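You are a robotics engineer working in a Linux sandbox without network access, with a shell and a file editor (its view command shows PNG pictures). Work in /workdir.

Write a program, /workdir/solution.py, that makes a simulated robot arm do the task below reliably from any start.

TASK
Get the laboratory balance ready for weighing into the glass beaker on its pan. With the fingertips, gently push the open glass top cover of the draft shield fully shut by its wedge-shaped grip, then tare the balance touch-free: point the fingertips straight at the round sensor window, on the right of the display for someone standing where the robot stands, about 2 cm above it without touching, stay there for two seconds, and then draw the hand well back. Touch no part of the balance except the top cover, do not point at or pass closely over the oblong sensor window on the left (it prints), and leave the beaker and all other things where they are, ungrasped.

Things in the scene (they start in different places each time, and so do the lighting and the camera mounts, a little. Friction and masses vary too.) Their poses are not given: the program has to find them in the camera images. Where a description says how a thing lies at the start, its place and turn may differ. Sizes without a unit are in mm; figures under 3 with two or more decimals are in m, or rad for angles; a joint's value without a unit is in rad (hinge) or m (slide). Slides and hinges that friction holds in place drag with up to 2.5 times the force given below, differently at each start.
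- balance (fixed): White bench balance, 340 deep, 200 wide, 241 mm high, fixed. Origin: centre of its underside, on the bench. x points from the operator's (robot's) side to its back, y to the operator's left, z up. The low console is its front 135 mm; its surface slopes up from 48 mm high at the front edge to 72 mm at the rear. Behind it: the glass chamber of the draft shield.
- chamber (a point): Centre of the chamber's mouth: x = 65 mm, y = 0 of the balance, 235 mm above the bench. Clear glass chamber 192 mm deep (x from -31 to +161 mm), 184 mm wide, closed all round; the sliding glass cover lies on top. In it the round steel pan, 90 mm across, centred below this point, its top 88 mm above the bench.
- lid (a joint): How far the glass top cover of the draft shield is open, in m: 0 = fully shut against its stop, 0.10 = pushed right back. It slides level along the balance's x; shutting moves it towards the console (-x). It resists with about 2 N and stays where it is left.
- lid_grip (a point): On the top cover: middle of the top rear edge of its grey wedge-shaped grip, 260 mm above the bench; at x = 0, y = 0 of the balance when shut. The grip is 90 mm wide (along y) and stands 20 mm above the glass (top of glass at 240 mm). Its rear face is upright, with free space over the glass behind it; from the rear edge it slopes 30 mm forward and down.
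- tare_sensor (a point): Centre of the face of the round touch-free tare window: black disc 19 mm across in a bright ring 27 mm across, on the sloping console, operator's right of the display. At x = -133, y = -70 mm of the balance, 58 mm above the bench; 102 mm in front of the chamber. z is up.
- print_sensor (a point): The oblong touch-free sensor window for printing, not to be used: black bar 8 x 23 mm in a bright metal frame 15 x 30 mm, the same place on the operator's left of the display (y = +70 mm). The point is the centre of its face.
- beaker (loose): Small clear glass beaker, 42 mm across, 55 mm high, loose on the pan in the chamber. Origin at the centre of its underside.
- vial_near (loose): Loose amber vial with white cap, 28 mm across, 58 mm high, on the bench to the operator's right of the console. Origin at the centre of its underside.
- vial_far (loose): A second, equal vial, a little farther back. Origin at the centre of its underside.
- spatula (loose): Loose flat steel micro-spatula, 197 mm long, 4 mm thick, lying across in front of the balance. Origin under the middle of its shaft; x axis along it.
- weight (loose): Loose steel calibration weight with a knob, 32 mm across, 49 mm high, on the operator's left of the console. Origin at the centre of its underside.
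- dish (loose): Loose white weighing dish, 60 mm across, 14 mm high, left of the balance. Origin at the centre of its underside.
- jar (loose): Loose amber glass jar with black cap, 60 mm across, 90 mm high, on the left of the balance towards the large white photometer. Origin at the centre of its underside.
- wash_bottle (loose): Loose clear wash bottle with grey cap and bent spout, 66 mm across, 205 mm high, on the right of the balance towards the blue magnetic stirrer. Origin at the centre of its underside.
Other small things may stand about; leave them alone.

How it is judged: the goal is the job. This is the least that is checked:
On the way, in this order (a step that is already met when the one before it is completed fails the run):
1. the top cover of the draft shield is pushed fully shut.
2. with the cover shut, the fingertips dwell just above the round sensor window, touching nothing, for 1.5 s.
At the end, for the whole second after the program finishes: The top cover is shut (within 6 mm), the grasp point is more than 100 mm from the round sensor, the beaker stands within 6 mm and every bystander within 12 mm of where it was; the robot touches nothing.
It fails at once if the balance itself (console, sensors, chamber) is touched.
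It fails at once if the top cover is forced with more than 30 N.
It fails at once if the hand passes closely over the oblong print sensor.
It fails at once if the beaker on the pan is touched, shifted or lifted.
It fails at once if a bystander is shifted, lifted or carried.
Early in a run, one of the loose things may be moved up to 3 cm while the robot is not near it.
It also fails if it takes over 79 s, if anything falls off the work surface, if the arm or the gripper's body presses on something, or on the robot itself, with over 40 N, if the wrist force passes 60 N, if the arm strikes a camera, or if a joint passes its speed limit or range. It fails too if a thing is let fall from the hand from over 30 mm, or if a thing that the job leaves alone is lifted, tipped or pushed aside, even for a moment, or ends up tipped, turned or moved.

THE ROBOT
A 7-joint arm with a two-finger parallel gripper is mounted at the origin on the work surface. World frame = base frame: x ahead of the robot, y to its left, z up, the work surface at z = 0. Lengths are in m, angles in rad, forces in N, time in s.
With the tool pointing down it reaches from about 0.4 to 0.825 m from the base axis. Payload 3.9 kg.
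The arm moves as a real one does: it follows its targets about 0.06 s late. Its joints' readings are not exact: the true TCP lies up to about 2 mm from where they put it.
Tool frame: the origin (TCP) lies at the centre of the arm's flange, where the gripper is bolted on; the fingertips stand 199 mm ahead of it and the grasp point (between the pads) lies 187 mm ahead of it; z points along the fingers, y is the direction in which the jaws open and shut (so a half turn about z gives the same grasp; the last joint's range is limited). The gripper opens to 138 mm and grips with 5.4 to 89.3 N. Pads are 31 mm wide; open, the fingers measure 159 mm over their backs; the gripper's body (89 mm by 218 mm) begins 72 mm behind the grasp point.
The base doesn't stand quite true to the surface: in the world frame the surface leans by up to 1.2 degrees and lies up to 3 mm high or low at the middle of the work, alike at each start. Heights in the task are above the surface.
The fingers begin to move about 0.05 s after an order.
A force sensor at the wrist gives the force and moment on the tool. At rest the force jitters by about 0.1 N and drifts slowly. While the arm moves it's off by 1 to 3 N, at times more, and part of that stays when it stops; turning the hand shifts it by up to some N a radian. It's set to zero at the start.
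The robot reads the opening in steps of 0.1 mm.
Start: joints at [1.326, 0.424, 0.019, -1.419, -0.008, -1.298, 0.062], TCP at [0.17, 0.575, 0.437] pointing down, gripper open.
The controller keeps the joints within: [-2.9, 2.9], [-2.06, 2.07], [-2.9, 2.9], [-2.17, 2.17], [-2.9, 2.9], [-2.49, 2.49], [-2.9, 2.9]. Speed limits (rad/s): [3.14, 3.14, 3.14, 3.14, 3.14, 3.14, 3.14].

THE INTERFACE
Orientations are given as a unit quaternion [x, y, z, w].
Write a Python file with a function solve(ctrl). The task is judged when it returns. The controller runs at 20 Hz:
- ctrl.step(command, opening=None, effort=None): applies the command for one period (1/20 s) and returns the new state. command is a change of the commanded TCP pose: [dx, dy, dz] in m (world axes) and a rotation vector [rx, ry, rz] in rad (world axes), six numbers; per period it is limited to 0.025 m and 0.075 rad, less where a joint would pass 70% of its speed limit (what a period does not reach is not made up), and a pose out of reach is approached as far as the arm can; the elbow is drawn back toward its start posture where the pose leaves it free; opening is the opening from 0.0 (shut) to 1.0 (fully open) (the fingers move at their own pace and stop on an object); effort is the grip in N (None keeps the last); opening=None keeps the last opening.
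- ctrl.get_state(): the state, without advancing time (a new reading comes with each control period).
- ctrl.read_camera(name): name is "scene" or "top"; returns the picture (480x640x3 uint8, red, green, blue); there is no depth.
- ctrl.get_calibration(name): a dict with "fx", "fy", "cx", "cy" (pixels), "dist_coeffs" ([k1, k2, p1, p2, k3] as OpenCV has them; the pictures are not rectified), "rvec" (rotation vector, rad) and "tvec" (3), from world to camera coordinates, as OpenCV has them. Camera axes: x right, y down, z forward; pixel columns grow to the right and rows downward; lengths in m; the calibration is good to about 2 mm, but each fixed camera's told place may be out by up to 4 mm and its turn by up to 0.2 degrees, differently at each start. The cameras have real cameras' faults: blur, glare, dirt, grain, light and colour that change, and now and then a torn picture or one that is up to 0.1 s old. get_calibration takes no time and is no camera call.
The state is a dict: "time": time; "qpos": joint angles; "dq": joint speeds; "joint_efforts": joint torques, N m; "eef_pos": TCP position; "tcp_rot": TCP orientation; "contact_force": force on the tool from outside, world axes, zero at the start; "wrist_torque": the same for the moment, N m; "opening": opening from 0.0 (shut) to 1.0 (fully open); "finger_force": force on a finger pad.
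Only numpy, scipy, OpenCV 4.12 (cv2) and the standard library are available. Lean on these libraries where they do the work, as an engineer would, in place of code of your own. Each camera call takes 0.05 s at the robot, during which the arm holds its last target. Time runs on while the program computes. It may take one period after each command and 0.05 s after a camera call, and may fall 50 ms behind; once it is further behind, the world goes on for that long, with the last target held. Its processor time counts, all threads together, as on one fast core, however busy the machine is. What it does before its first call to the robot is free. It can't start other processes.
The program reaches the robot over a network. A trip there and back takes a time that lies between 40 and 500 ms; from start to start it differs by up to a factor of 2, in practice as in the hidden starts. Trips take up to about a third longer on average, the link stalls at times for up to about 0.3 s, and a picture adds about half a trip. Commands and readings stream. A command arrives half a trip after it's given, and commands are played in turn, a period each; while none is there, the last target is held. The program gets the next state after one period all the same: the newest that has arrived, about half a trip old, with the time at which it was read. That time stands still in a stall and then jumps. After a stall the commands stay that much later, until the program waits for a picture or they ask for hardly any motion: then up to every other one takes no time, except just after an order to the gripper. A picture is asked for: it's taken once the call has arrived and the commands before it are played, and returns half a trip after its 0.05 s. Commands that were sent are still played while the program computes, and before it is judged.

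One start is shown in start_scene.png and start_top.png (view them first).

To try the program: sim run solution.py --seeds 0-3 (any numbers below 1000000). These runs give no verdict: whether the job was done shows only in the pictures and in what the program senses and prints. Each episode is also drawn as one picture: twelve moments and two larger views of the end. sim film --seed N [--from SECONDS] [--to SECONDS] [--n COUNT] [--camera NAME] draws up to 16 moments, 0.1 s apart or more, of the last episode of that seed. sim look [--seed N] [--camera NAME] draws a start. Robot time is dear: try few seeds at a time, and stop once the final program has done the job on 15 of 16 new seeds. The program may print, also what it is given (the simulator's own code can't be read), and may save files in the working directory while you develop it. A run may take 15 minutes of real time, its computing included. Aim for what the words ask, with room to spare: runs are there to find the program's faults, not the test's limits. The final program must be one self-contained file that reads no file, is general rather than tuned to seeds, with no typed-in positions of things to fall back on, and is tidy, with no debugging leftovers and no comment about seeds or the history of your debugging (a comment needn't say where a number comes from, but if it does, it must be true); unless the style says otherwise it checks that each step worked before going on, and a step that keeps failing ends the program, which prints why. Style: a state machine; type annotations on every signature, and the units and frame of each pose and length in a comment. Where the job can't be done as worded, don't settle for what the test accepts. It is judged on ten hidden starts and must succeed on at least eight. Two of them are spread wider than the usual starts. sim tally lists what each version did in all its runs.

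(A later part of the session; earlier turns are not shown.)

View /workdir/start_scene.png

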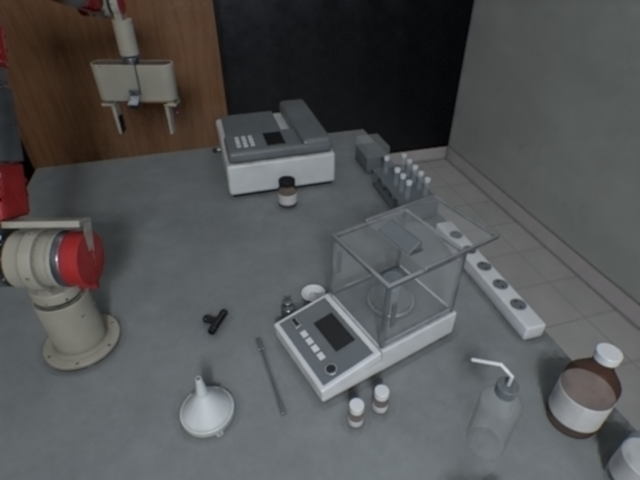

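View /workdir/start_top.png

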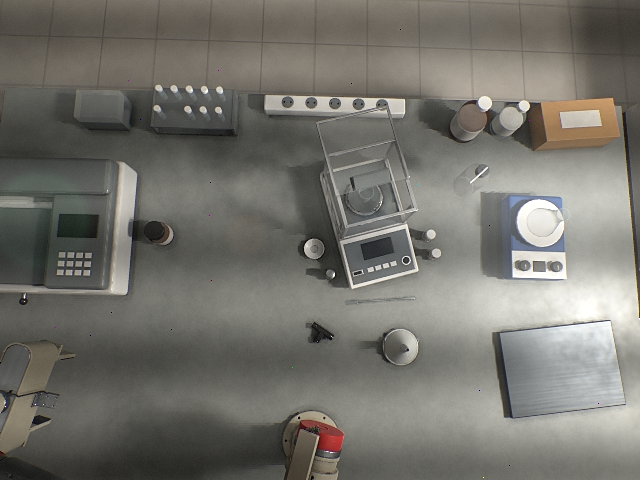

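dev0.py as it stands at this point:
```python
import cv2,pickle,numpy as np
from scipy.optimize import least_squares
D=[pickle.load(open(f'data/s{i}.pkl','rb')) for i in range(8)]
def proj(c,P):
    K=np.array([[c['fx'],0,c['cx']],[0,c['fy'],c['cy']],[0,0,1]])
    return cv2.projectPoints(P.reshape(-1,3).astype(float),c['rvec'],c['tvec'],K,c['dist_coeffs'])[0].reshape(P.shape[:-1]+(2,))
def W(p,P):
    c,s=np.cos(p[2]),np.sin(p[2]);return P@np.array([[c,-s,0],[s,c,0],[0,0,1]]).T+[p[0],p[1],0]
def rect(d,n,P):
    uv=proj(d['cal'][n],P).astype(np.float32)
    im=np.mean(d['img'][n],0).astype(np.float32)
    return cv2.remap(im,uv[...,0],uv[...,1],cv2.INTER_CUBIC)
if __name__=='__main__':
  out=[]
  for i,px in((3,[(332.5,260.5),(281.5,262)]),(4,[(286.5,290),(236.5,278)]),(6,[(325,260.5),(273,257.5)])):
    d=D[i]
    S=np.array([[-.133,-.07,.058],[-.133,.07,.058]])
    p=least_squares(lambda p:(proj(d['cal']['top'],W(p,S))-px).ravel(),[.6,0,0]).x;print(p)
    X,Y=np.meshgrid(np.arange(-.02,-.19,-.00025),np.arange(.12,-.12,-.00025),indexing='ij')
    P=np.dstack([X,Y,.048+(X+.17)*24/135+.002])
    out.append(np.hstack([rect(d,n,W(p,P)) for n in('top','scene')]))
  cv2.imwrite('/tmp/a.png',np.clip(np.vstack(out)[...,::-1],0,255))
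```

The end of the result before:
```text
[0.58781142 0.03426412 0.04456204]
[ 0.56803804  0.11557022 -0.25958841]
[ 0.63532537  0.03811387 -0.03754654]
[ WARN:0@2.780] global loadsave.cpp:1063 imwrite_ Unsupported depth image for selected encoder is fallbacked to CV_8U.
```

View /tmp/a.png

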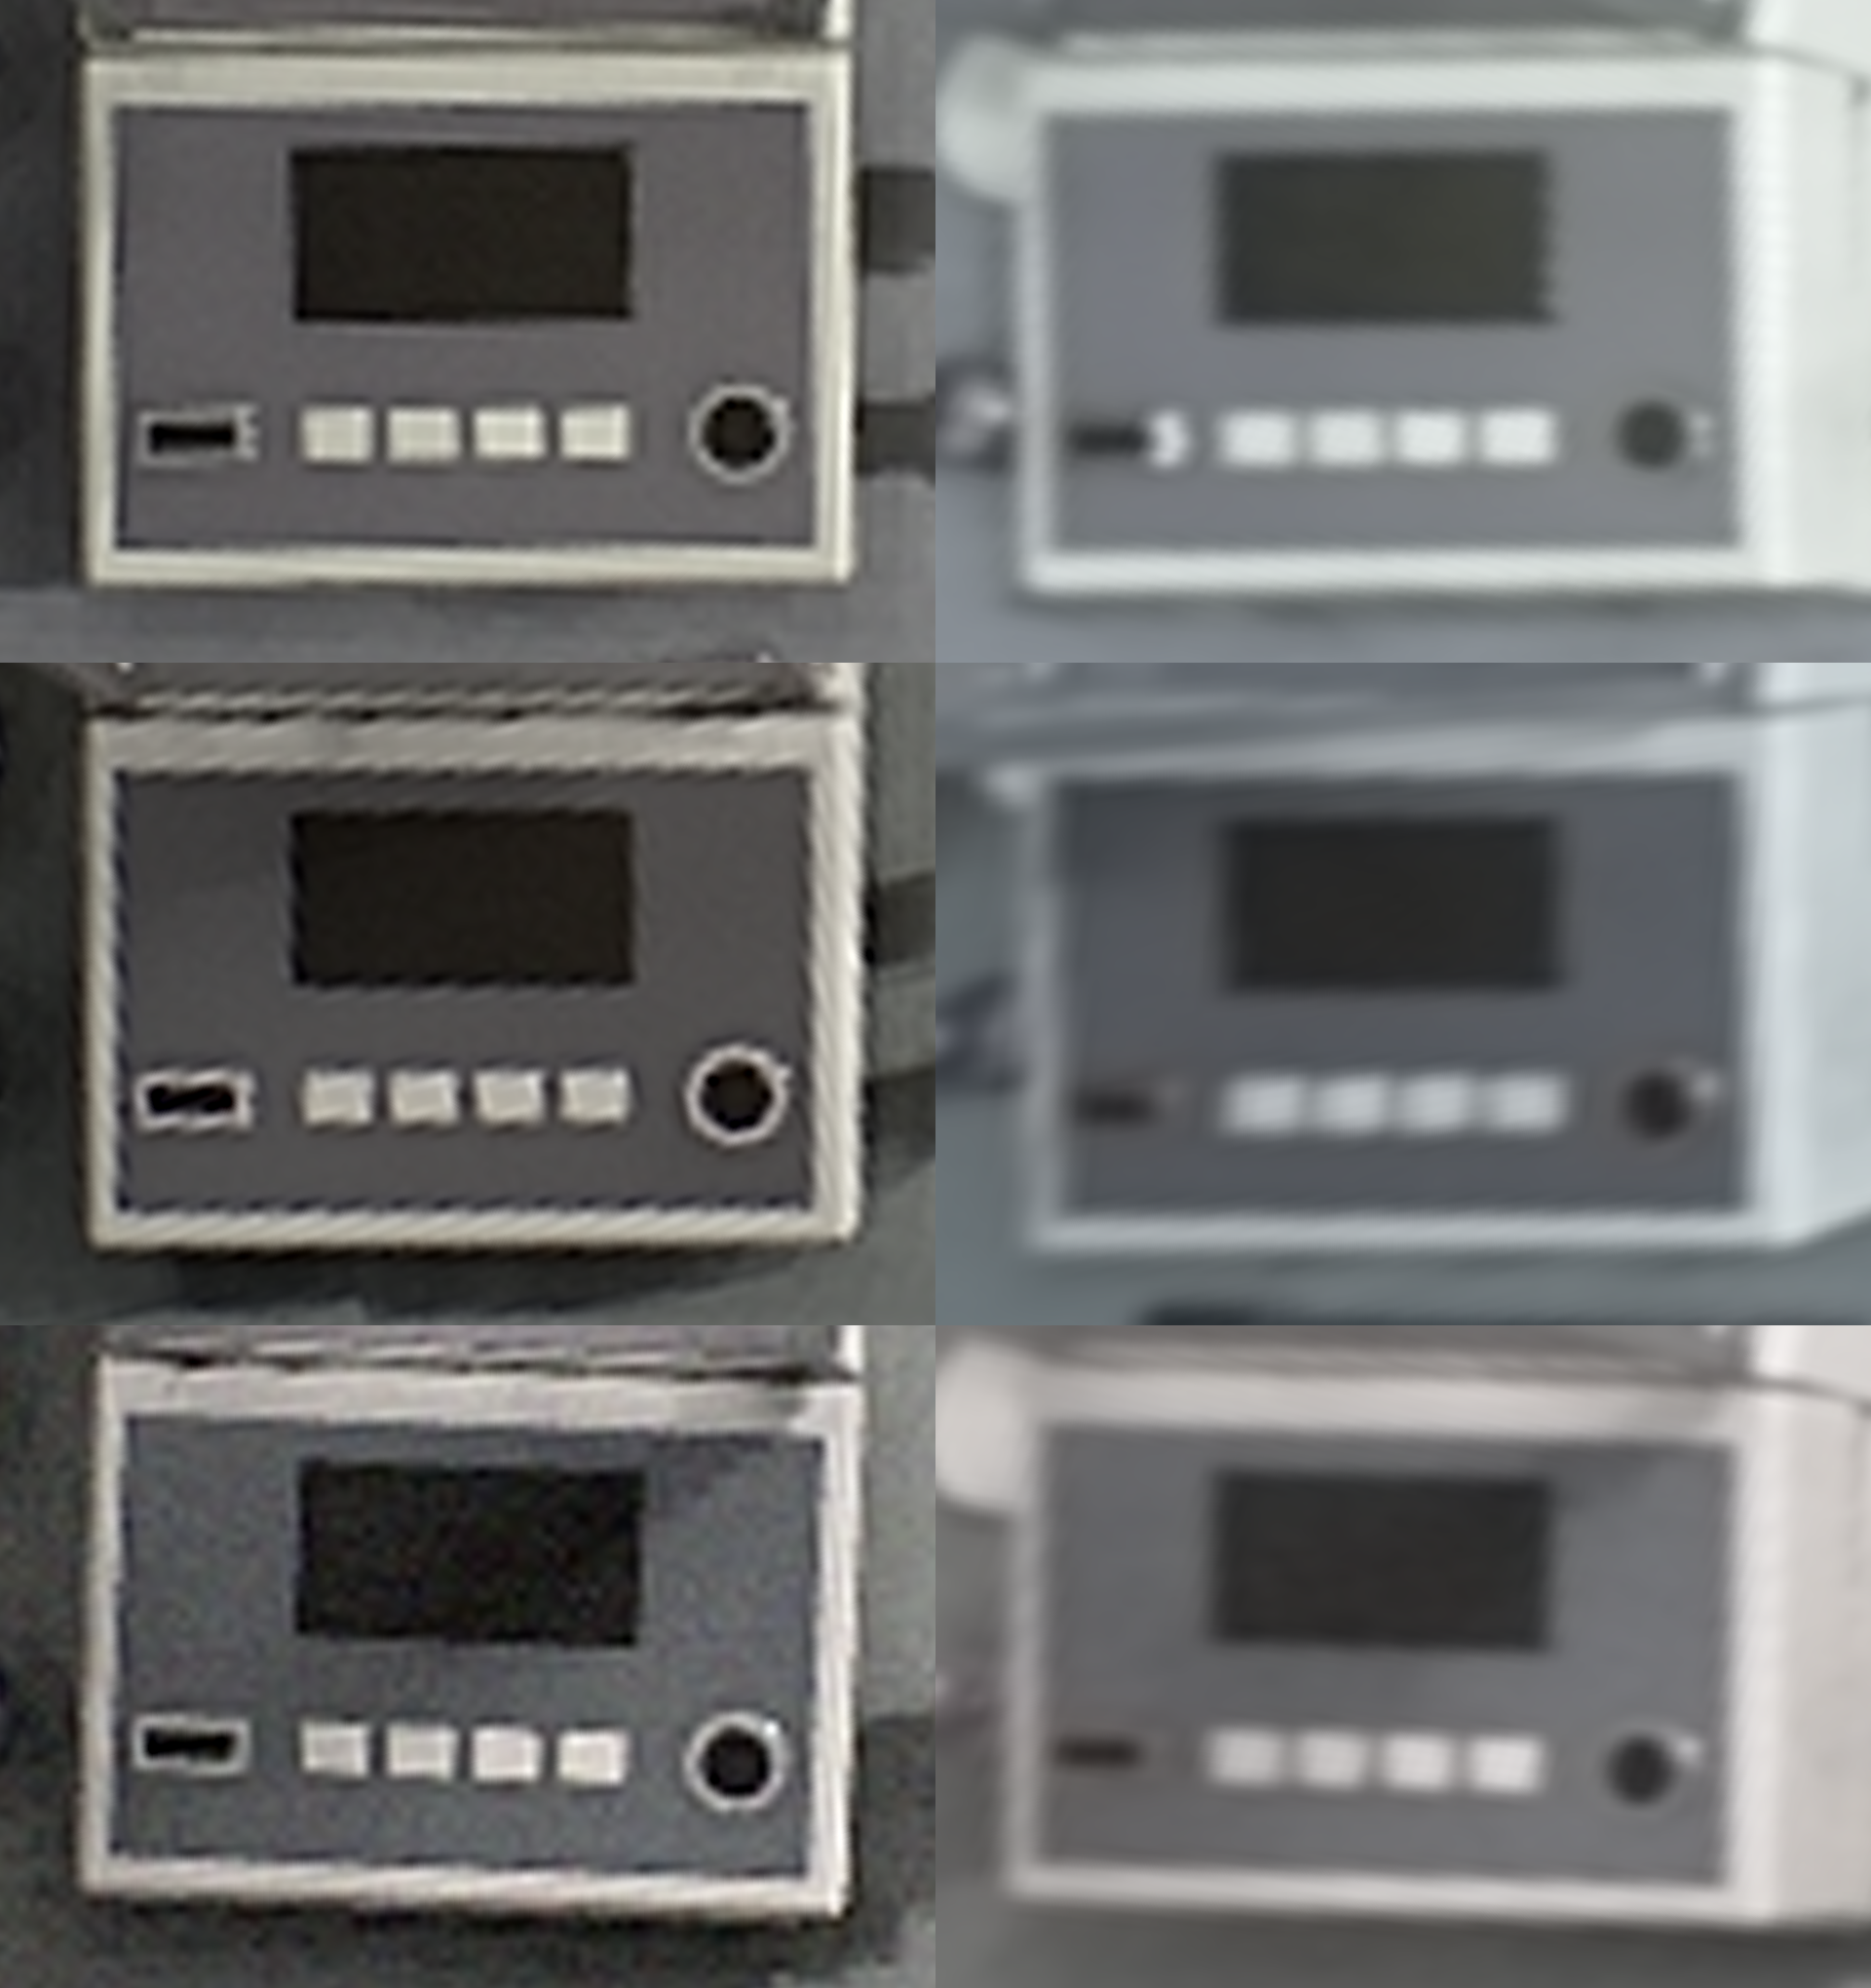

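```bash
cd /workdir; cat > vis.py <<'E'
import cv2,pickle,numpy as np,time,glob,sys
from scipy.optimize import least_squares
from scipy.special import ndtr
from dev0 import proj,W
SL=24/135
def cz(x): return .048+(x+.17)*SL+.001
G=dict(p0=-.1625,p1=-.0489,pw=.0894,d0=-.1048,d1=-.0602,dw=.0435,kx=-.133,kh=.0067,kw=.0087,kp=.022)
def layers(x,y,sx,sy,g=G):
    def box(x0,x1,y0,y1): return (ndtr((x-x0)/sx)-ndtr((x-x1)/sx))*(ndtr((y-y0)/sy)-ndtr((y-y1)/sy))
    r=np.hypot(x+.133,y+.07);s=(sx+sy)/2
    return np.stack([box(g['p0'],g['p1'],-g['pw'],g['pw']),box(g['d0'],g['d1'],-g['dw'],g['dw']),
      sum(box(g['kx']-g['kh'],g['kx']+g['kh'],k*g['kp']-g['kw'],k*g['kp']+g['kw']) for k in(-1.5,-.5,.5,1.5)),
      ndtr((.0135-r)/s)+box(-.1405,-.1255,.055,.085),ndtr((.0095-r)/s)+box(-.137,-.129,.0585,.0815)],-1)
def gray(d,n): return np.median(np.array(d['img'][n]).mean(-1),0).astype(np.float32)
def coarse(c,im):
    st=.003
    X,Y=np.meshgrid(np.arange(.2,.85,st),np.arange(-.5,.5,st),indexing='ij')
    uv=proj(c,np.dstack([X,Y,0*X+.06])).astype(np.float32)
    R=cv2.remap(cv2.GaussianBlur(im,(0,0),.7),uv[...,0],uv[...,1],cv2.INTER_LINEAR)
    u,v=np.meshgrid(*[np.arange(-38,39)*st]*2,indexing='ij');best=[]
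    for a in np.arange(-.9,.91,.06):
        x=np.cos(a)*u+np.sin(a)*v-.105;y=-np.sin(a)*u+np.cos(a)*v
        T=(1+layers(x,y,.002,.002)@[-.55,-.35,.55,.2,-.55]).astype(np.float32)
        M=((abs(x+.105)<.064)&(abs(y)<.097)).astype(np.float32)
        S=np.nan_to_num(cv2.matchTemplate(R,T,cv2.TM_CCOEFF_NORMED,mask=M),posinf=0,neginf=0)
        i,j=np.unravel_index(S.argmax(),S.shape)
        best.append((S[i,j],X[i+38,0]+.105*np.cos(a),Y[0,j+38]+.105*np.sin(a),a))
    return max(best)
def setup(c,im,p):
    K=np.array([[c['fx'],0,c['cx']],[0,c['fy'],c['cy']],[0,0,1]]);R=cv2.Rodrigues(c['rvec'])[0];o=-R.T@c['tvec']
    Q=np.array([[x,y,cz(x)] for x,y in((-.166,-.094),(-.166,.094),(-.045,.094),(-.045,-.094))])
    m=np.zeros(im.shape,np.uint8);cv2.fillConvexPoly(m,np.round(proj(c,W(p,Q))*16).astype(np.int32),1,shift=4)
    v,u=np.nonzero(m);n=cv2.undistortPoints(np.c_[u,v].astype(float)[:,None],K,c['dist_coeffs'])[:,0]
    return o,np.c_[n,np.ones(len(n))]@R,im[v,u]
def res(S,p,z,s,g=G):
    o,r,I=S;c,sn=np.cos(p[2]),np.sin(p[2]);R=np.array([[c,-sn,0],[sn,c,0],[0,0,1]])
    o=(o-[p[0],p[1],z])@R;r=r@R
    t=(cz(o[0])-o[2])/(r[:,2]-SL*r[:,0]);x,y=o[0]+t*r[:,0],o[1]+t*r[:,1]
    A=np.c_[layers(x,y,s[0],s[1],g),np.ones(len(x)),x,y]
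    return (A@np.linalg.lstsq(A,I,rcond=None)[0]-I)/I.std()
def fit(c,im,p,z=0):
    q=np.r_[p,.002,.002]
    for _ in range(2):
        S=setup(c,im,q)
        r=least_squares(lambda q:res(S,q,z,q[3:]),q,x_scale=[1e-3,1e-3,1e-2,1e-3,1e-3],loss='soft_l1',f_scale=.3,xtol=1e-5,ftol=1e-4);q=r.x
    return q,1-np.mean(r.fun**2),S
if __name__=='__main__':
  np.set_printoptions(precision=4,suppress=True,linewidth=150);out={};SS=[]
  for f in sorted(glob.glob('data/s*.pkl')):
    d=pickle.load(open(f,'rb'));t=time.time();Q={}
    for n in('top','scene'):
        im=gray(d,n);b=coarse(d['cal'][n],im);q,e,S=fit(d['cal'][n],im,b[1:]);Q[n]=q;SS.append((S,q))
        print(f,n,np.array(b),q,round(e,3))
    print('   diff',Q['scene'][:3]-Q['top'][:3],time.time()-t);out[f]=Q
  pickle.dump(out,open('/tmp/fits.pkl','wb'))
  for k in(0,1):
    ks=list(G);sub=SS[k::2]
    def F(v):
        g=dict(zip(ks,v[:10]));return np.concatenate([res(S,q[:3]+v[10+3*i:13+3*i],0,q[3:],g) for i,(S,q) in enumerate(sub)])
    r=least_squares(F,np.r_[list(G.values()),np.zeros(3*len(sub))],x_scale=1e-3,max_nfev=8);print(dict(zip(ks,r.x[:10].round(4).tolist())))
E
OMP_NUM_THREADS=1 python3 vis.py
cat > lidv.py <<'E'
from dev0 import *
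F=pickle.load(open('/tmp/fits.pkl','rb'));rows=[]
for n in('top','scene'):
  out=[]
  for f,Q in F.items():
    d=pickle.load(open(f,'rb'))
    X,Y=np.meshgrid(np.arange(.3,-.06,-.001),np.arange(.12,-.12,-.001),indexing='ij')
    r=rect(d,n,W(Q[n],np.dstack([X,Y,0*X+.24])));r=(r-r.min())/(r.max()-r.min())*255
    for x in(-.031,0,.1,.161,.261): r[int(round((.3-x)*1000)),:10]=(255,0,0)
    out.append(r)
  rows.append(np.hstack(out))
cv2.imwrite('/tmp/a.png',np.vstack(rows)[...,::-1].astype(np.uint8))
E
python3 lidv.py
```

View /tmp/a.png

```text
data/s0.pkl top [ 0.9248  0.5583 -0.141  -0.3   ] [ 0.5564 -0.1399 -0.2919 -0.0006 -0.0007] 0.88
data/s0.pkl scene [ 0.8467  0.5613 -0.132  -0.3   ] [ 0.5587 -0.1332 -0.2898  0.0015  0.0022] 0.955
   diff [0.0023 0.0067 0.0021] 1.2975494861602783
data/s1.pkl top [0.8623 0.5283 0.182  0.3   ] [0.5283 0.1779 0.2735 0.0007 0.0005] 0.934
data/s1.pkl scene [0.7832 0.5313 0.179  0.3   ] [0.5317 0.1754 0.2763 0.0017 0.003 ] 0.953
   diff [ 0.0034 -0.0026  0.0029] 1.2903389930725098
data/s2.pkl top [ 0.9517  0.56   -0.12   -0.24  ] [ 0.5604 -0.121  -0.2473 -0.0006 -0.0007] 0.896
data/s2.pkl scene [ 0.871  0.557 -0.117 -0.24 ] [ 0.5564 -0.116  -0.2479  0.0014  0.0022] 0.969
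   diff [-0.004   0.005  -0.0006] 1.231462001800537
data/s3.pkl top [0.9581 0.5898 0.0373 0.06  ] [ 0.59    0.0362  0.0522 -0.0005 -0.0008] 0.913
data/s3.pkl scene [0.8373 0.5898 0.0433 0.06  ] [0.5889 0.041  0.0527 0.0016 0.0031] 0.952
   diff [-0.0012  0.0048  0.0005] 1.234238624572754
data/s4.pkl top [ 0.9229  0.572   0.117  -0.24  ] [ 0.5703  0.1169 -0.2533  0.0005 -0.0005] 0.942
data/s4.pkl scene [ 0.8209  0.572   0.126  -0.24  ] [ 0.5693  0.1195 -0.2569  0.0019  0.0037] 0.954
   diff [-0.001   0.0026 -0.0036] 1.3255598545074463
data/s5.pkl top [ 0.9481  0.5802  0.1804 -0.12  ] [ 0.5792  0.1788 -0.1291 -0.0006 -0.0006] 0.912
data/s5.pkl scene [ 0.8603  0.5772  0.1804 -0.12  ] [ 0.5775  0.1806 -0.1238  0.002   0.0042] 0.948
   diff [-0.0017  0.0018  0.0053] 1.2078852653503418
data/s6.pkl top [ 0.9111  0.6408  0.0367 -0.06  ] [ 0.6388  0.0349 -0.0712  0.0006 -0.0006] 0.925
data/s6.pkl scene [ 0.8454  0.6378  0.0427 -0.06  ] [ 0.6372  0.0424 -0.0657  0.0017  0.0028] 0.96
   diff [-0.0016  0.0075  0.0055] 1.353769063949585
data/s7.pkl top [ 0.9087  0.5973  0.1802 -0.18  ] [ 0.5962  0.1838 -0.1603 -0.0006  0.0006] 0.947
data/s7.pkl scene [ 0.8314  0.6003  0.1892 -0.18  ] [ 0.598   0.1864 -0.1701  0.0019  0.004 ] 0.95
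   diff [ 0.0018  0.0026 -0.0098] 1.2795610427856445
{'p0': -0.1626, 'p1': -0.0483, 'pw': 0.0899, 'd0': -0.1044, 'd1': -0.0591, 'dw': 0.0439, 'kx': -0.1329, 'kh': 0.0062, 'kw': 0.0084, 'kp': 0.0221}
{'p0': -0.1614, 'p1': -0.0476, 'pw': 0.0899, 'd0': -0.1035, 'd1': -0.0582, 'dw': 0.0434, 'kx': -0.1323, 'kh': 0.0066, 'kw': 0.009, 'kp': 0.0221}
```

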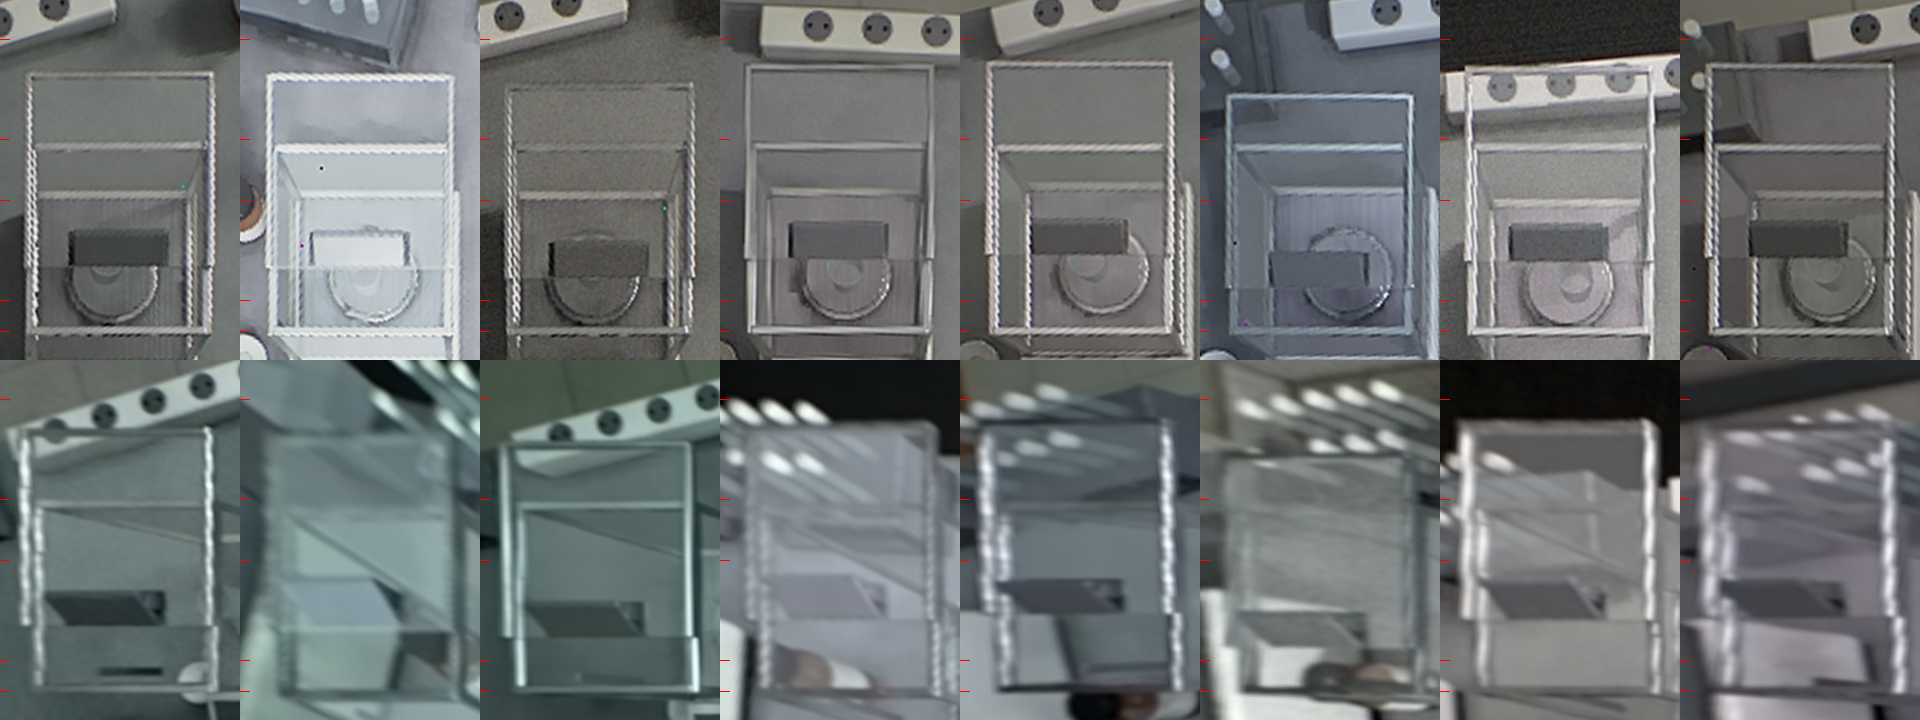

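```bash
cd /workdir; cat > exp1.py <<'E'
import sys; sys.path.insert(0,'/workdir')
import numpy as np,pickle,cv2
from scipy.spatial.transform import Rotation as Rot
import vis
def solve(ctrl):
    L=[];tag=['']
    d={'cal':{n:ctrl.get_calibration(n) for n in('scene','top')},'img':{'scene':[],'top':[]},'pics':[]}
    for i in range(3):
        for n in('scene','top'): d['img'][n].append(ctrl.read_camera(n))
    im=vis.gray(d,'top');b=vis.coarse(d['cal']['top'],im);q=vis.fit(d['cal']['top'],im,b[1:],.003)[0];print(q)
    B=Rot.from_euler('z',q[2]);o=np.array([q[0],q[1],.003]);ex=B.apply([1,0,0])
    s=ctrl.get_state();cur=[s['eef_pos'].copy(),Rot.from_quat(s['tcp_rot'])]
    def step(c,op=None):
        s=ctrl.step(c,opening=op);cur[0]=cur[0]+c[:3];cur[1]=Rot.from_rotvec(c[3:])*cur[1];L.append(dict(s,cmd=cur[0].copy(),tag=tag[0]));return s
    def wait(n):
        for _ in range(n): s=step(np.zeros(6))
        return s
    def move(tip,tilt=0,v=.25,fix=True):
        R=B*Rot.from_euler('y',tilt)*Rot.from_euler('x',np.pi);p=o+B.apply(tip)-R.apply([0,0,.199])
        for k in range(2 if fix else 1):
            dd=np.r_[p-cur[0],(R*cur[1].inv()).as_rotvec()]
            n=int(max(np.linalg.norm(dd[:3])/v,np.linalg.norm(dd[3:])/.8)*1.6*20)+4
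            for w in np.diff((1-np.cos(np.linspace(0,np.pi,n+1)))/2): step(dd*w,0.)
            s=wait(12);print(tag[0],s['time'],((s['eef_pos']-p)*1e3).round(1),np.degrees((Rot.from_quat(s['tcp_rot'])*R.inv()).as_rotvec()).round(2),s['qpos'].round(2),s['contact_force'].round(1))
            cur[:]=s['eef_pos'].copy(),Rot.from_quat(s['tcp_rot'])
        return s
    def pic(): d['pics'].append(({n:ctrl.read_camera(n) for n in('scene','top')},ctrl.get_state()))
    try:
        tag[0]='up';move(B.inv().apply([.2,.55,.32]-o),fix=False)
        tag[0]='via';move([.03,.2,.32],fix=False)
        tag[0]='above';move([.11,0,.30]);pic()
        tag[0]='down';s=move([.11,0,.254],v=.05);pic()
        f0=s['contact_force'];tag[0]='probe'
        for i in range(200):
            s=step(np.array([0,0,-.003/20,0,0,0]))
            if s['contact_force'][2]-f0[2]>2.5:break
        print('probe',s['eef_pos'],s['eef_pos'][2]-.199-.24,s['contact_force']-f0)
        for i in range(10): step(np.array([0,0,.001,0,0,0]))
        s=wait(10);f0=s['contact_force'];tag[0]='push'
        for i in range(400):
            x=(cur[0]-o)@ex
            s=step(np.r_[-ex*(.025 if x>.03 else .004)/20,0,0,0])
            if (s['contact_force']-f0)@ex>9 or x<-.005:break
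        tag[0]='hold';s=wait(10);print('stop',(s['eef_pos']-o)@ex,s['contact_force']-f0);pic()
        tag[0]='back'
        for i in range(10): step(np.r_[ex*.001,0,0,0])
        s=wait(8);cur[:]=s['eef_pos'].copy(),Rot.from_quat(s['tcp_rot'])
        move([.03,0,.31],fix=False);move([-.18,-.07,.31],.17,fix=False);pic()
        tag[0]='tare';move([-.1365,-.07,.08],.17,.12);pic();wait(20)
        move([-.18,-.07,.31],.17,fix=False)
    finally:
        d['log']=L;d['q']=q;pickle.dump(d,open('data/e1.pkl','wb'))
E
sim run exp1.py --seeds 3; ls pics
```

```text
seed 3: ran (44.41 s, 0.46 s of it while the program computed)
  peaks (forces smoothed over 0.04 s; joint_speed as a share of its limit): {'wrist_N': 10.32, 'joint_speed': 0.21}
  printed:
    [ 5.89721761e-01  3.62287685e-02  5.20361539e-02 -5.54860691e-04
     -7.91940567e-04]
    up 4.85 [ 0.2 -2.3  7.8] [-0.08 -0.42  0.19] [ 1.35  0.38 -0.1  -1.27  0.03 -1.49  1.19] [-0.1 -0.1 -0.7]
    via 8.9 [ 0.9  0.2 -2.4] [-0.21  0.09  0.07] [ 0.44  0.52 -0.03 -1.06  0.01 -1.56  0.36] [ 0.1 -0.4 -0.9]
    above 11.05 [-0.6 -0.2  0.4] [ 0.02 -0.03  0.03] [ 0.09  0.62  0.04 -0.94 -0.02 -1.58  0.07] [ 0.1 -0.3 -0.4]
    above 11.8417 [ 0.6 -0.5 -0.2] [-0.   -0.04 -0.08] [ 0.08  0.62  0.06 -0.94 -0.03 -1.58  0.07] [ 0.7 -0.2 -0.7]
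    down 14.575 [-1.3 -0.1  1.2] [-0.   -0.03  0.  ] [ 0.07  0.62  0.07 -1.05 -0.04 -1.47  0.08] [ 0.1 -0.4 -0.6]
    down 15.425 [-0.1  0.  -1.5] [-0.02  0.17  0.01] [ 0.07  0.62  0.08 -1.05 -0.05 -1.47  0.08] [ 0.1 -0.3 -0.6]
    probe [0.6995551  0.0419653  0.44381818] 0.004818179664717592 [-0.07074663  0.24418918  2.50244679]
    stop 0.011786843355864848 [10.17184157  1.26045335 -0.97358595]
    back 32.2 [ 1.6  3.5 -0.2] [ 0.04 -0.17  0.34] [ 0.09  0.44  0.05 -1.21 -0.02 -1.49  0.08] [ 0.2 -0.3 -0.6]
    back 34.2083 [-0.   0.4 -0. ] [ 0.01 -0.02  0.04] [ 0.03  0.15 -0.05 -1.61 -0.   -1.54 -0.07] [ 0.5 -0.2 -0.5]
    tare 38.525 [-0.1 -0.2 -0. ] [ 0.01  0.02 -0.02] [ 0.03  0.44 -0.05 -1.85  0.01 -1.02 -0.08] [ 0.4 -0.7 -0.3]
    tare 39.325 [ 0.   0.6 -0. ] [ 0.02 -0.    0.07] [ 0.03  0.44 -0.05 -1.85  0.01 -1.02 -0.08] [ 0.3 -0.3 -0.3]
    tare 42.9833 [-0.3 -0.7 -0.2] [-0.03  0.03 -0.09] [ 0.03  0.16 -0.05 -1.61 -0.   -1.54 -0.07] [ 0.3 -0.3 -0.6]
seed 3 drawn, picture: /workdir/pics/film_9_3.png
1 run
film_9_3.png
```

View /workdir/pics/film_9_3.png

```bash
cd /workdir; cat > an1.py <<'E'
import pickle,numpy as np,cv2
from scipy.spatial.transform import Rotation as Rot
from scipy.optimize import least_squares
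np.set_printoptions(precision=4,suppress=True,linewidth=150)
d=pickle.load(open('data/e1.pkl','rb'));L=d['log'];q=d['q'];ex=np.array([np.cos(q[2]),np.sin(q[2]),0]);o=np.r_[q[:2],0]
for t,k in(('probe',4),('push',4),('hold',1)):
  for s in [s for s in L if s['tag']==t][::k]: print(t,round(s['time'],2),'x %.1f cx %.1f z %.1f cz %.1f'%((s['eef_pos']-o)@ex*1e3,(s['cmd']-o)@ex*1e3,s['eef_pos'][2]*1e3-439,s['cmd'][2]*1e3-439),s['contact_force'].round(1),s['opening'])
def fk(q,p):
    R=np.eye(3);P=np.zeros(3)
    for i,(a,sg) in enumerate(zip('zyzyzyz',[1,1,1,-1,1,-1,1])):
        R=R@Rot.from_euler(a,sg*q[i]).as_matrix()
        if i%2==0:P=P+R@[p[4+i//2],0,p[i//2]]
    return P
S=L[::10];r=least_squares(lambda p:np.concatenate([fk(s['qpos'],p)-s['eef_pos'] for s in S]),[.3,.4,.4,.1,0,0,0,0]);print(r.x,abs(r.fun).max())
I=[np.vstack([p[0]['scene'],p[0]['top']]) for p in d['pics'][1:]]
cv2.imwrite('/tmp/a.png',np.hstack(I)[...,::-1])
cv2.imwrite('/tmp/b.png',np.hstack([cv2.resize(p[0]['scene'][60:340,220:440],None,fx=3,fy=3,interpolation=cv2.INTER_CUBIC) for p in [d['pics'][i] for i in (1,2,4)]])[...,::-1])
E
python3 an1.py
```

View /tmp/b.png

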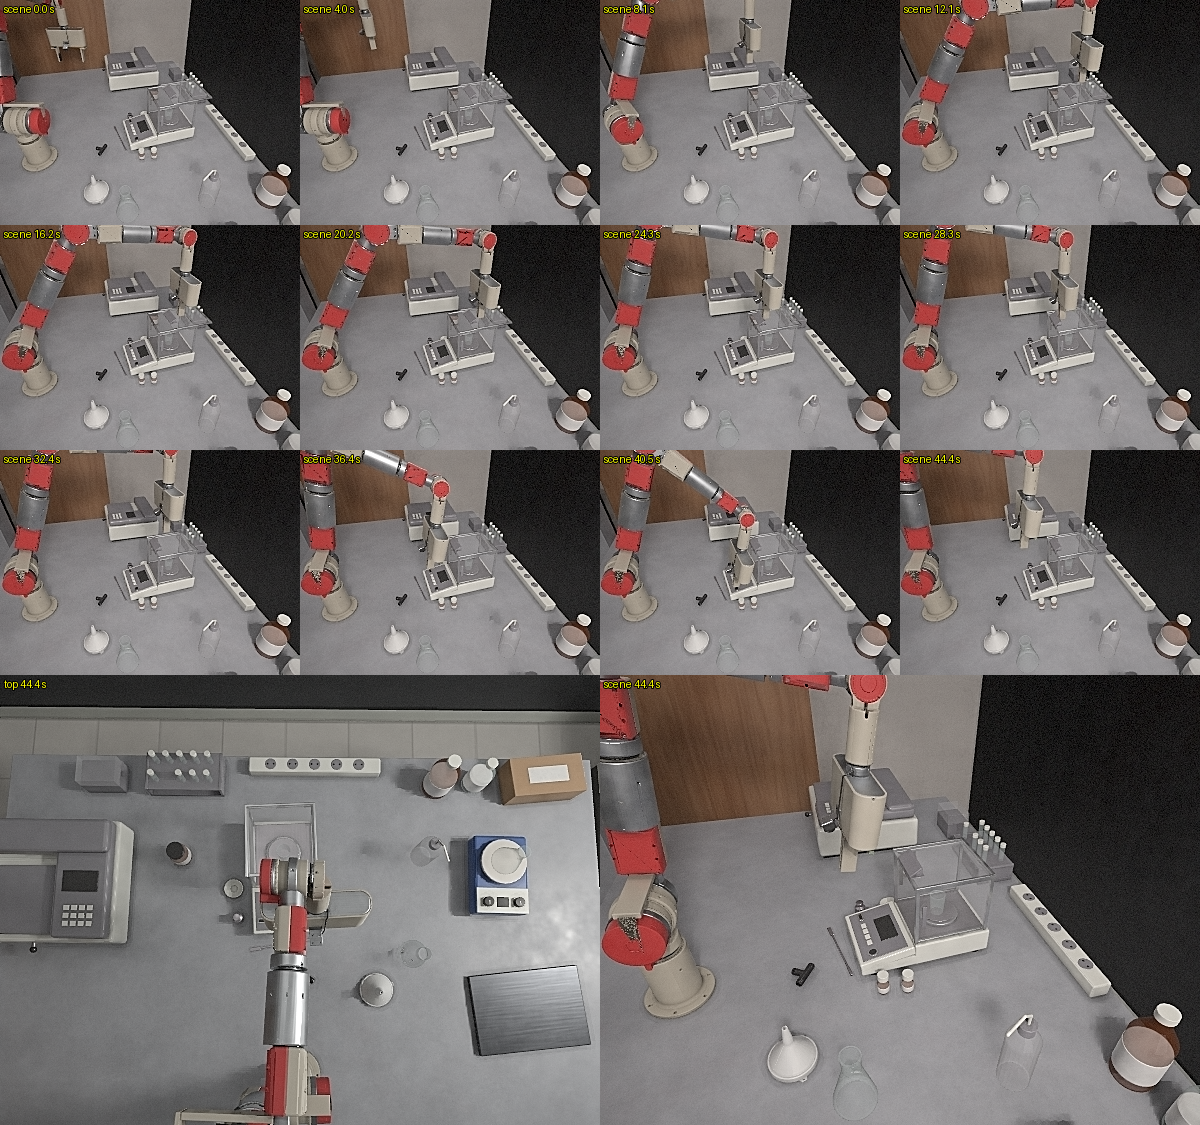

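```text
probe 15.9 x 110.1 cx 109.9 z 15.5 cz 15.3 [ 0.1 -0.4 -0.7] 0.0029219363279546443
probe 16.09 x 110.1 cx 109.9 z 15.5 cz 14.7 [ 0.1 -0.4 -0.7] 0.0029219363279546443
probe 16.3 x 110.4 cx 109.9 z 15.5 cz 14.1 [ 0.3 -0.4 -0.3] 0.0029219363279546443
probe 16.5 x 110.7 cx 109.9 z 15.4 cz 13.5 [ 0.1 -0.5 -0.5] 0.0029219363279546443
probe 16.71 x 110.5 cx 109.9 z 14.7 cz 12.9 [ 0.2 -0.7 -0.4] 0.0029219363279546443
probe 16.91 x 110.3 cx 109.9 z 13.6 cz 12.3 [ 0.1 -0.2 -0.7] 0.0029219363279546443
probe 17.1 x 110.2 cx 109.9 z 12.9 cz 11.7 [ 0.2 -0.3 -0.5] 0.0029219363279546443
probe 17.31 x 110.2 cx 109.9 z 12.3 cz 11.1 [ 0.3 -0.3 -0.6] 0.0029219363279546443
probe 17.5 x 110.1 cx 109.9 z 11.8 cz 10.5 [ 0.1 -0.3 -0.6] 0.0029219363279546443
probe 17.71 x 110.1 cx 109.9 z 11.2 cz 9.9 [ 0.3 -0.2 -0.5] 0.0029219363279546443
probe 17.89 x 110.1 cx 109.9 z 10.7 cz 9.3 [ 0.2 -0.2 -0.5] 0.0029219363279546443
probe 18.11 x 110.1 cx 109.9 z 10.1 cz 8.7 [ 0.1 -0.4 -0.5] 0.0029219363279546443
probe 18.29 x 110.0 cx 109.9 z 9.7 cz 8.1 [ 0.4 -0.2 -0.4] 0.0029219363279546443
probe 18.5 x 110.0 cx 109.9 z 9.1 cz 7.5 [ 0.4 -0.4 -0.4] 0.0029219363279546443
probe 18.69 x 110.0 cx 109.9 z 8.7 cz 6.9 [ 0.3 -0.3 -0.6] 0.0029219363279546443
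probe 18.9 x 109.9 cx 109.9 z 8.1 cz 6.3 [ 0.4 -0.3 -0.4] 0.0029219363279546443
probe 19.09 x 109.9 cx 109.9 z 7.7 cz 5.7 [ 0.3 -0.4 -0.6] 0.0029219363279546443
probe 19.31 x 109.9 cx 109.9 z 7.1 cz 5.1 [ 0.4 -0.4 -0.5] 0.0029219363279546443
probe 19.51 x 109.9 cx 109.9 z 6.6 cz 4.5 [ 0.4 -0.5 -0.5] 0.0029219363279546443
probe 19.7 x 109.8 cx 109.9 z 6.2 cz 3.9 [ 0.5 -0.4 -0.4] 0.0029219363279546443
probe 19.9 x 110.0 cx 109.9 z 4.9 cz 3.3 [ 0.  -0.2  0.6] 0.0029219363279546443
probe 20.11 x 110.0 cx 109.9 z 4.8 cz 3.9 [-0.1 -0.1  2.3] 0.0029219363279546443
probe 20.3 x 109.9 cx 109.9 z 4.8 cz 7.9 [0.  0.1 3.3] 0.0029219363279546443
probe 20.5 x 109.1 cx 109.9 z 5.1 cz 11.9 [-0.4 -0.3 -0.5] 0.0029219363279546443
probe 20.7 x 110.1 cx 109.9 z 9.9 cz 12.9 [-0.4 -0.8 -0.7] 0.0029219363279546443
probe 20.9 x 110.5 cx 109.9 z 11.3 cz 12.9 [ 0.  -0.4 -0.5] 0.0029219363279546443
push 21.11 x 110.6 cx 108.7 z 11.7 cz 12.9 [ 0.2 -0.3 -0.5] 0.0029219363279546443
push 21.31 x 110.0 cx 103.7 z 13.4 cz 12.9 [ 0.2 -0.3 -0.9] 0.0029219363279546443
push 21.5 x 104.6 cx 98.7 z 14.7 cz 12.9 [ 0.4 -0.1 -0.4] 0.0029219363279546443
push 21.71 x 98.4 cx 93.7 z 14.2 cz 12.9 [ 0.4 -0.3 -0.3] 0.0029219363279546443
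push 21.89 x 93.5 cx 88.7 z 14.0 cz 12.9 [ 0.5 -0.3 -0.7] 0.0029219363279546443
push 22.11 x 88.0 cx 83.7 z 13.9 cz 12.9 [ 0.5 -0.6 -0.8] 0.0029219363279546443
push 22.3 x 83.7 cx 78.7 z 13.9 cz 12.9 [ 3.4 -0.3 -1.3] 0.0029219363279546443
push 22.5 x 78.4 cx 73.7 z 13.9 cz 12.9 [ 3.7 -0.4 -1.3] 0.0029219363279546443
push 22.7 x 73.2 cx 68.7 z 13.8 cz 12.9 [ 3.8 -0.3 -1.2] 0.0029219363279546443
push 22.9 x 68.2 cx 63.7 z 13.8 cz 12.9 [ 3.8 -0.  -1.7] 0.0029219363279546443
push 23.09 x 63.4 cx 58.7 z 13.8 cz 12.9 [ 3.9 -0.  -2.1] 0.0029219363279546443
push 23.3 x 58.2 cx 53.7 z 13.7 cz 12.9 [ 4.4  0.  -2.3] 0.0029219363279546443
push 23.5 x 53.2 cx 48.7 z 13.7 cz 12.9 [ 4.1 -0.1 -2.7] 0.0029219363279546443
push 23.7 x 48.2 cx 43.7 z 13.6 cz 12.9 [ 3.8  0.1 -2.7] 0.0029219363279546443
push 23.9 x 43.2 cx 38.7 z 13.6 cz 12.9 [ 4.   0.5 -2.9] 0.0029219363279546443
push 24.11 x 38.0 cx 33.7 z 13.6 cz 12.9 [ 4.   0.5 -3.6] 0.0029219363279546443
push 24.3 x 33.2 cx 29.7 z 13.6 cz 12.9 [ 3.8  0.6 -4.1] 0.0029219363279546443
push 24.5 x 29.6 cx 28.9 z 14.0 cz 12.9 [ 3.4  0.6 -3.4] 0.0029219363279546443
push 24.68 x 29.1 cx 28.1 z 14.0 cz 12.9 [ 3.9  0.5 -3. ] 0.0029219363279546443
push 24.91 x 28.2 cx 27.3 z 14.0 cz 12.9 [ 3.8  0.8 -2.6] 0.0029219363279546443
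push 25.11 x 27.3 cx 26.5 z 13.9 cz 12.9 [ 3.9  1.  -2.2] 0.0029219363279546443
push 25.31 x 26.5 cx 25.7 z 13.9 cz 12.9 [ 3.7  0.8 -1.8] 0.0029219363279546443
push 25.5 x 25.8 cx 24.9 z 13.9 cz 12.9 [ 3.7  0.8 -1.6] 0.0029219363279546443
push 25.7 x 25.0 cx 24.1 z 13.9 cz 12.9 [ 3.7  0.7 -1.3] 0.0029219363279546443
push 25.91 x 24.1 cx 23.3 z 13.9 cz 12.9 [ 3.9  0.7 -0.8] 0.0029219363279546443
push 26.11 x 23.3 cx 22.5 z 13.9 cz 12.9 [ 3.7  1.  -0.8] 0.0029219363279546443
push 26.31 x 22.5 cx 21.7 z 13.9 cz 12.9 [ 3.9  0.8 -0.6] 0.0029219363279546443
push 26.51 x 21.7 cx 20.9 z 13.9 cz 12.9 [ 3.7  0.9 -0.3] 0.0029219363279546443
push 26.7 x 21.0 cx 20.1 z 13.8 cz 12.9 [ 3.7  0.9 -0.1] 0.0029219363279546443
push 26.91 x 20.1 cx 19.3 z 13.8 cz 12.9 [3.9 0.8 0.1] 0.0029219363279546443
push 27.1 x 19.4 cx 18.5 z 13.8 cz 12.9 [3.8 0.8 0.1] 0.0029219363279546443
push 27.3 x 18.6 cx 17.7 z 13.8 cz 12.9 [3.6 0.8 0.2] 0.0029219363279546443
push 27.5 x 17.8 cx 16.9 z 13.8 cz 12.9 [3.7 0.8 0.2] 0.0029219363279546443
push 27.71 x 16.9 cx 16.1 z 13.8 cz 12.9 [3.7 0.5 0.5] 0.0029219363279546443
push 27.91 x 16.1 cx 15.3 z 13.8 cz 12.9 [3.8 0.6 0.5] 0.0029219363279546443
push 28.1 x 15.4 cx 14.5 z 13.8 cz 12.9 [3.7 0.5 0.6] 0.0029219363279546443
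push 28.29 x 14.6 cx 13.7 z 13.8 cz 12.9 [3.7 0.6 0.8] 0.0029219363279546443
push 28.51 x 13.7 cx 12.9 z 13.8 cz 12.9 [3.8 0.9 0.8] 0.0029219363279546443
push 28.71 x 13.2 cx 12.1 z 13.8 cz 12.9 [5.  0.9 0.4] 0.0029219363279546443
push 28.89 x 12.8 cx 11.3 z 13.8 cz 12.9 [ 6.6  1.  -0.2] 0.0029219363279546443
push 29.1 x 12.4 cx 10.5 z 13.9 cz 12.9 [ 8.1  0.9 -0.8] 0.0029219363279546443
hold 29.31 x 12.0 cx 9.9 z 13.9 cz 12.9 [ 9.5  0.9 -1.3] 0.0029219363279546443
hold 29.35 x 11.9 cx 9.9 z 13.9 cz 12.9 [ 9.9  0.9 -1.5] 0.0029219363279546443
hold 29.41 x 11.8 cx 9.9 z 13.9 cz 12.9 [10.3  0.9 -1.7] 0.0029219363279546443
hold 29.45 x 11.8 cx 9.9 z 13.9 cz 12.9 [10.3  0.9 -1.7] 0.0029219363279546443
hold 29.5 x 11.8 cx 9.9 z 13.9 cz 12.9 [10.2  0.9 -1.7] 0.0029219363279546443
hold 29.55 x 11.8 cx 9.9 z 13.9 cz 12.9 [10.3  0.9 -1.7] 0.0029219363279546443
hold 29.58 x 11.8 cx 9.9 z 13.9 cz 12.9 [10.4  0.9 -1.7] 0.0029219363279546443
hold 29.65 x 11.8 cx 9.9 z 13.9 cz 12.9 [10.4  0.9 -1.8] 0.0029219363279546443
hold 29.68 x 11.8 cx 9.9 z 13.9 cz 12.9 [10.4  0.9 -1.7] 0.0029219363279546443
hold 29.76 x 11.8 cx 9.9 z 13.9 cz 12.9 [10.3  1.  -1.7] 0.0029219363279546443
[ 0.318   0.4947  0.3756  0.2363  0.0089 -0.0162 -0.0026 -0.0442] 0.03600807295227285
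```

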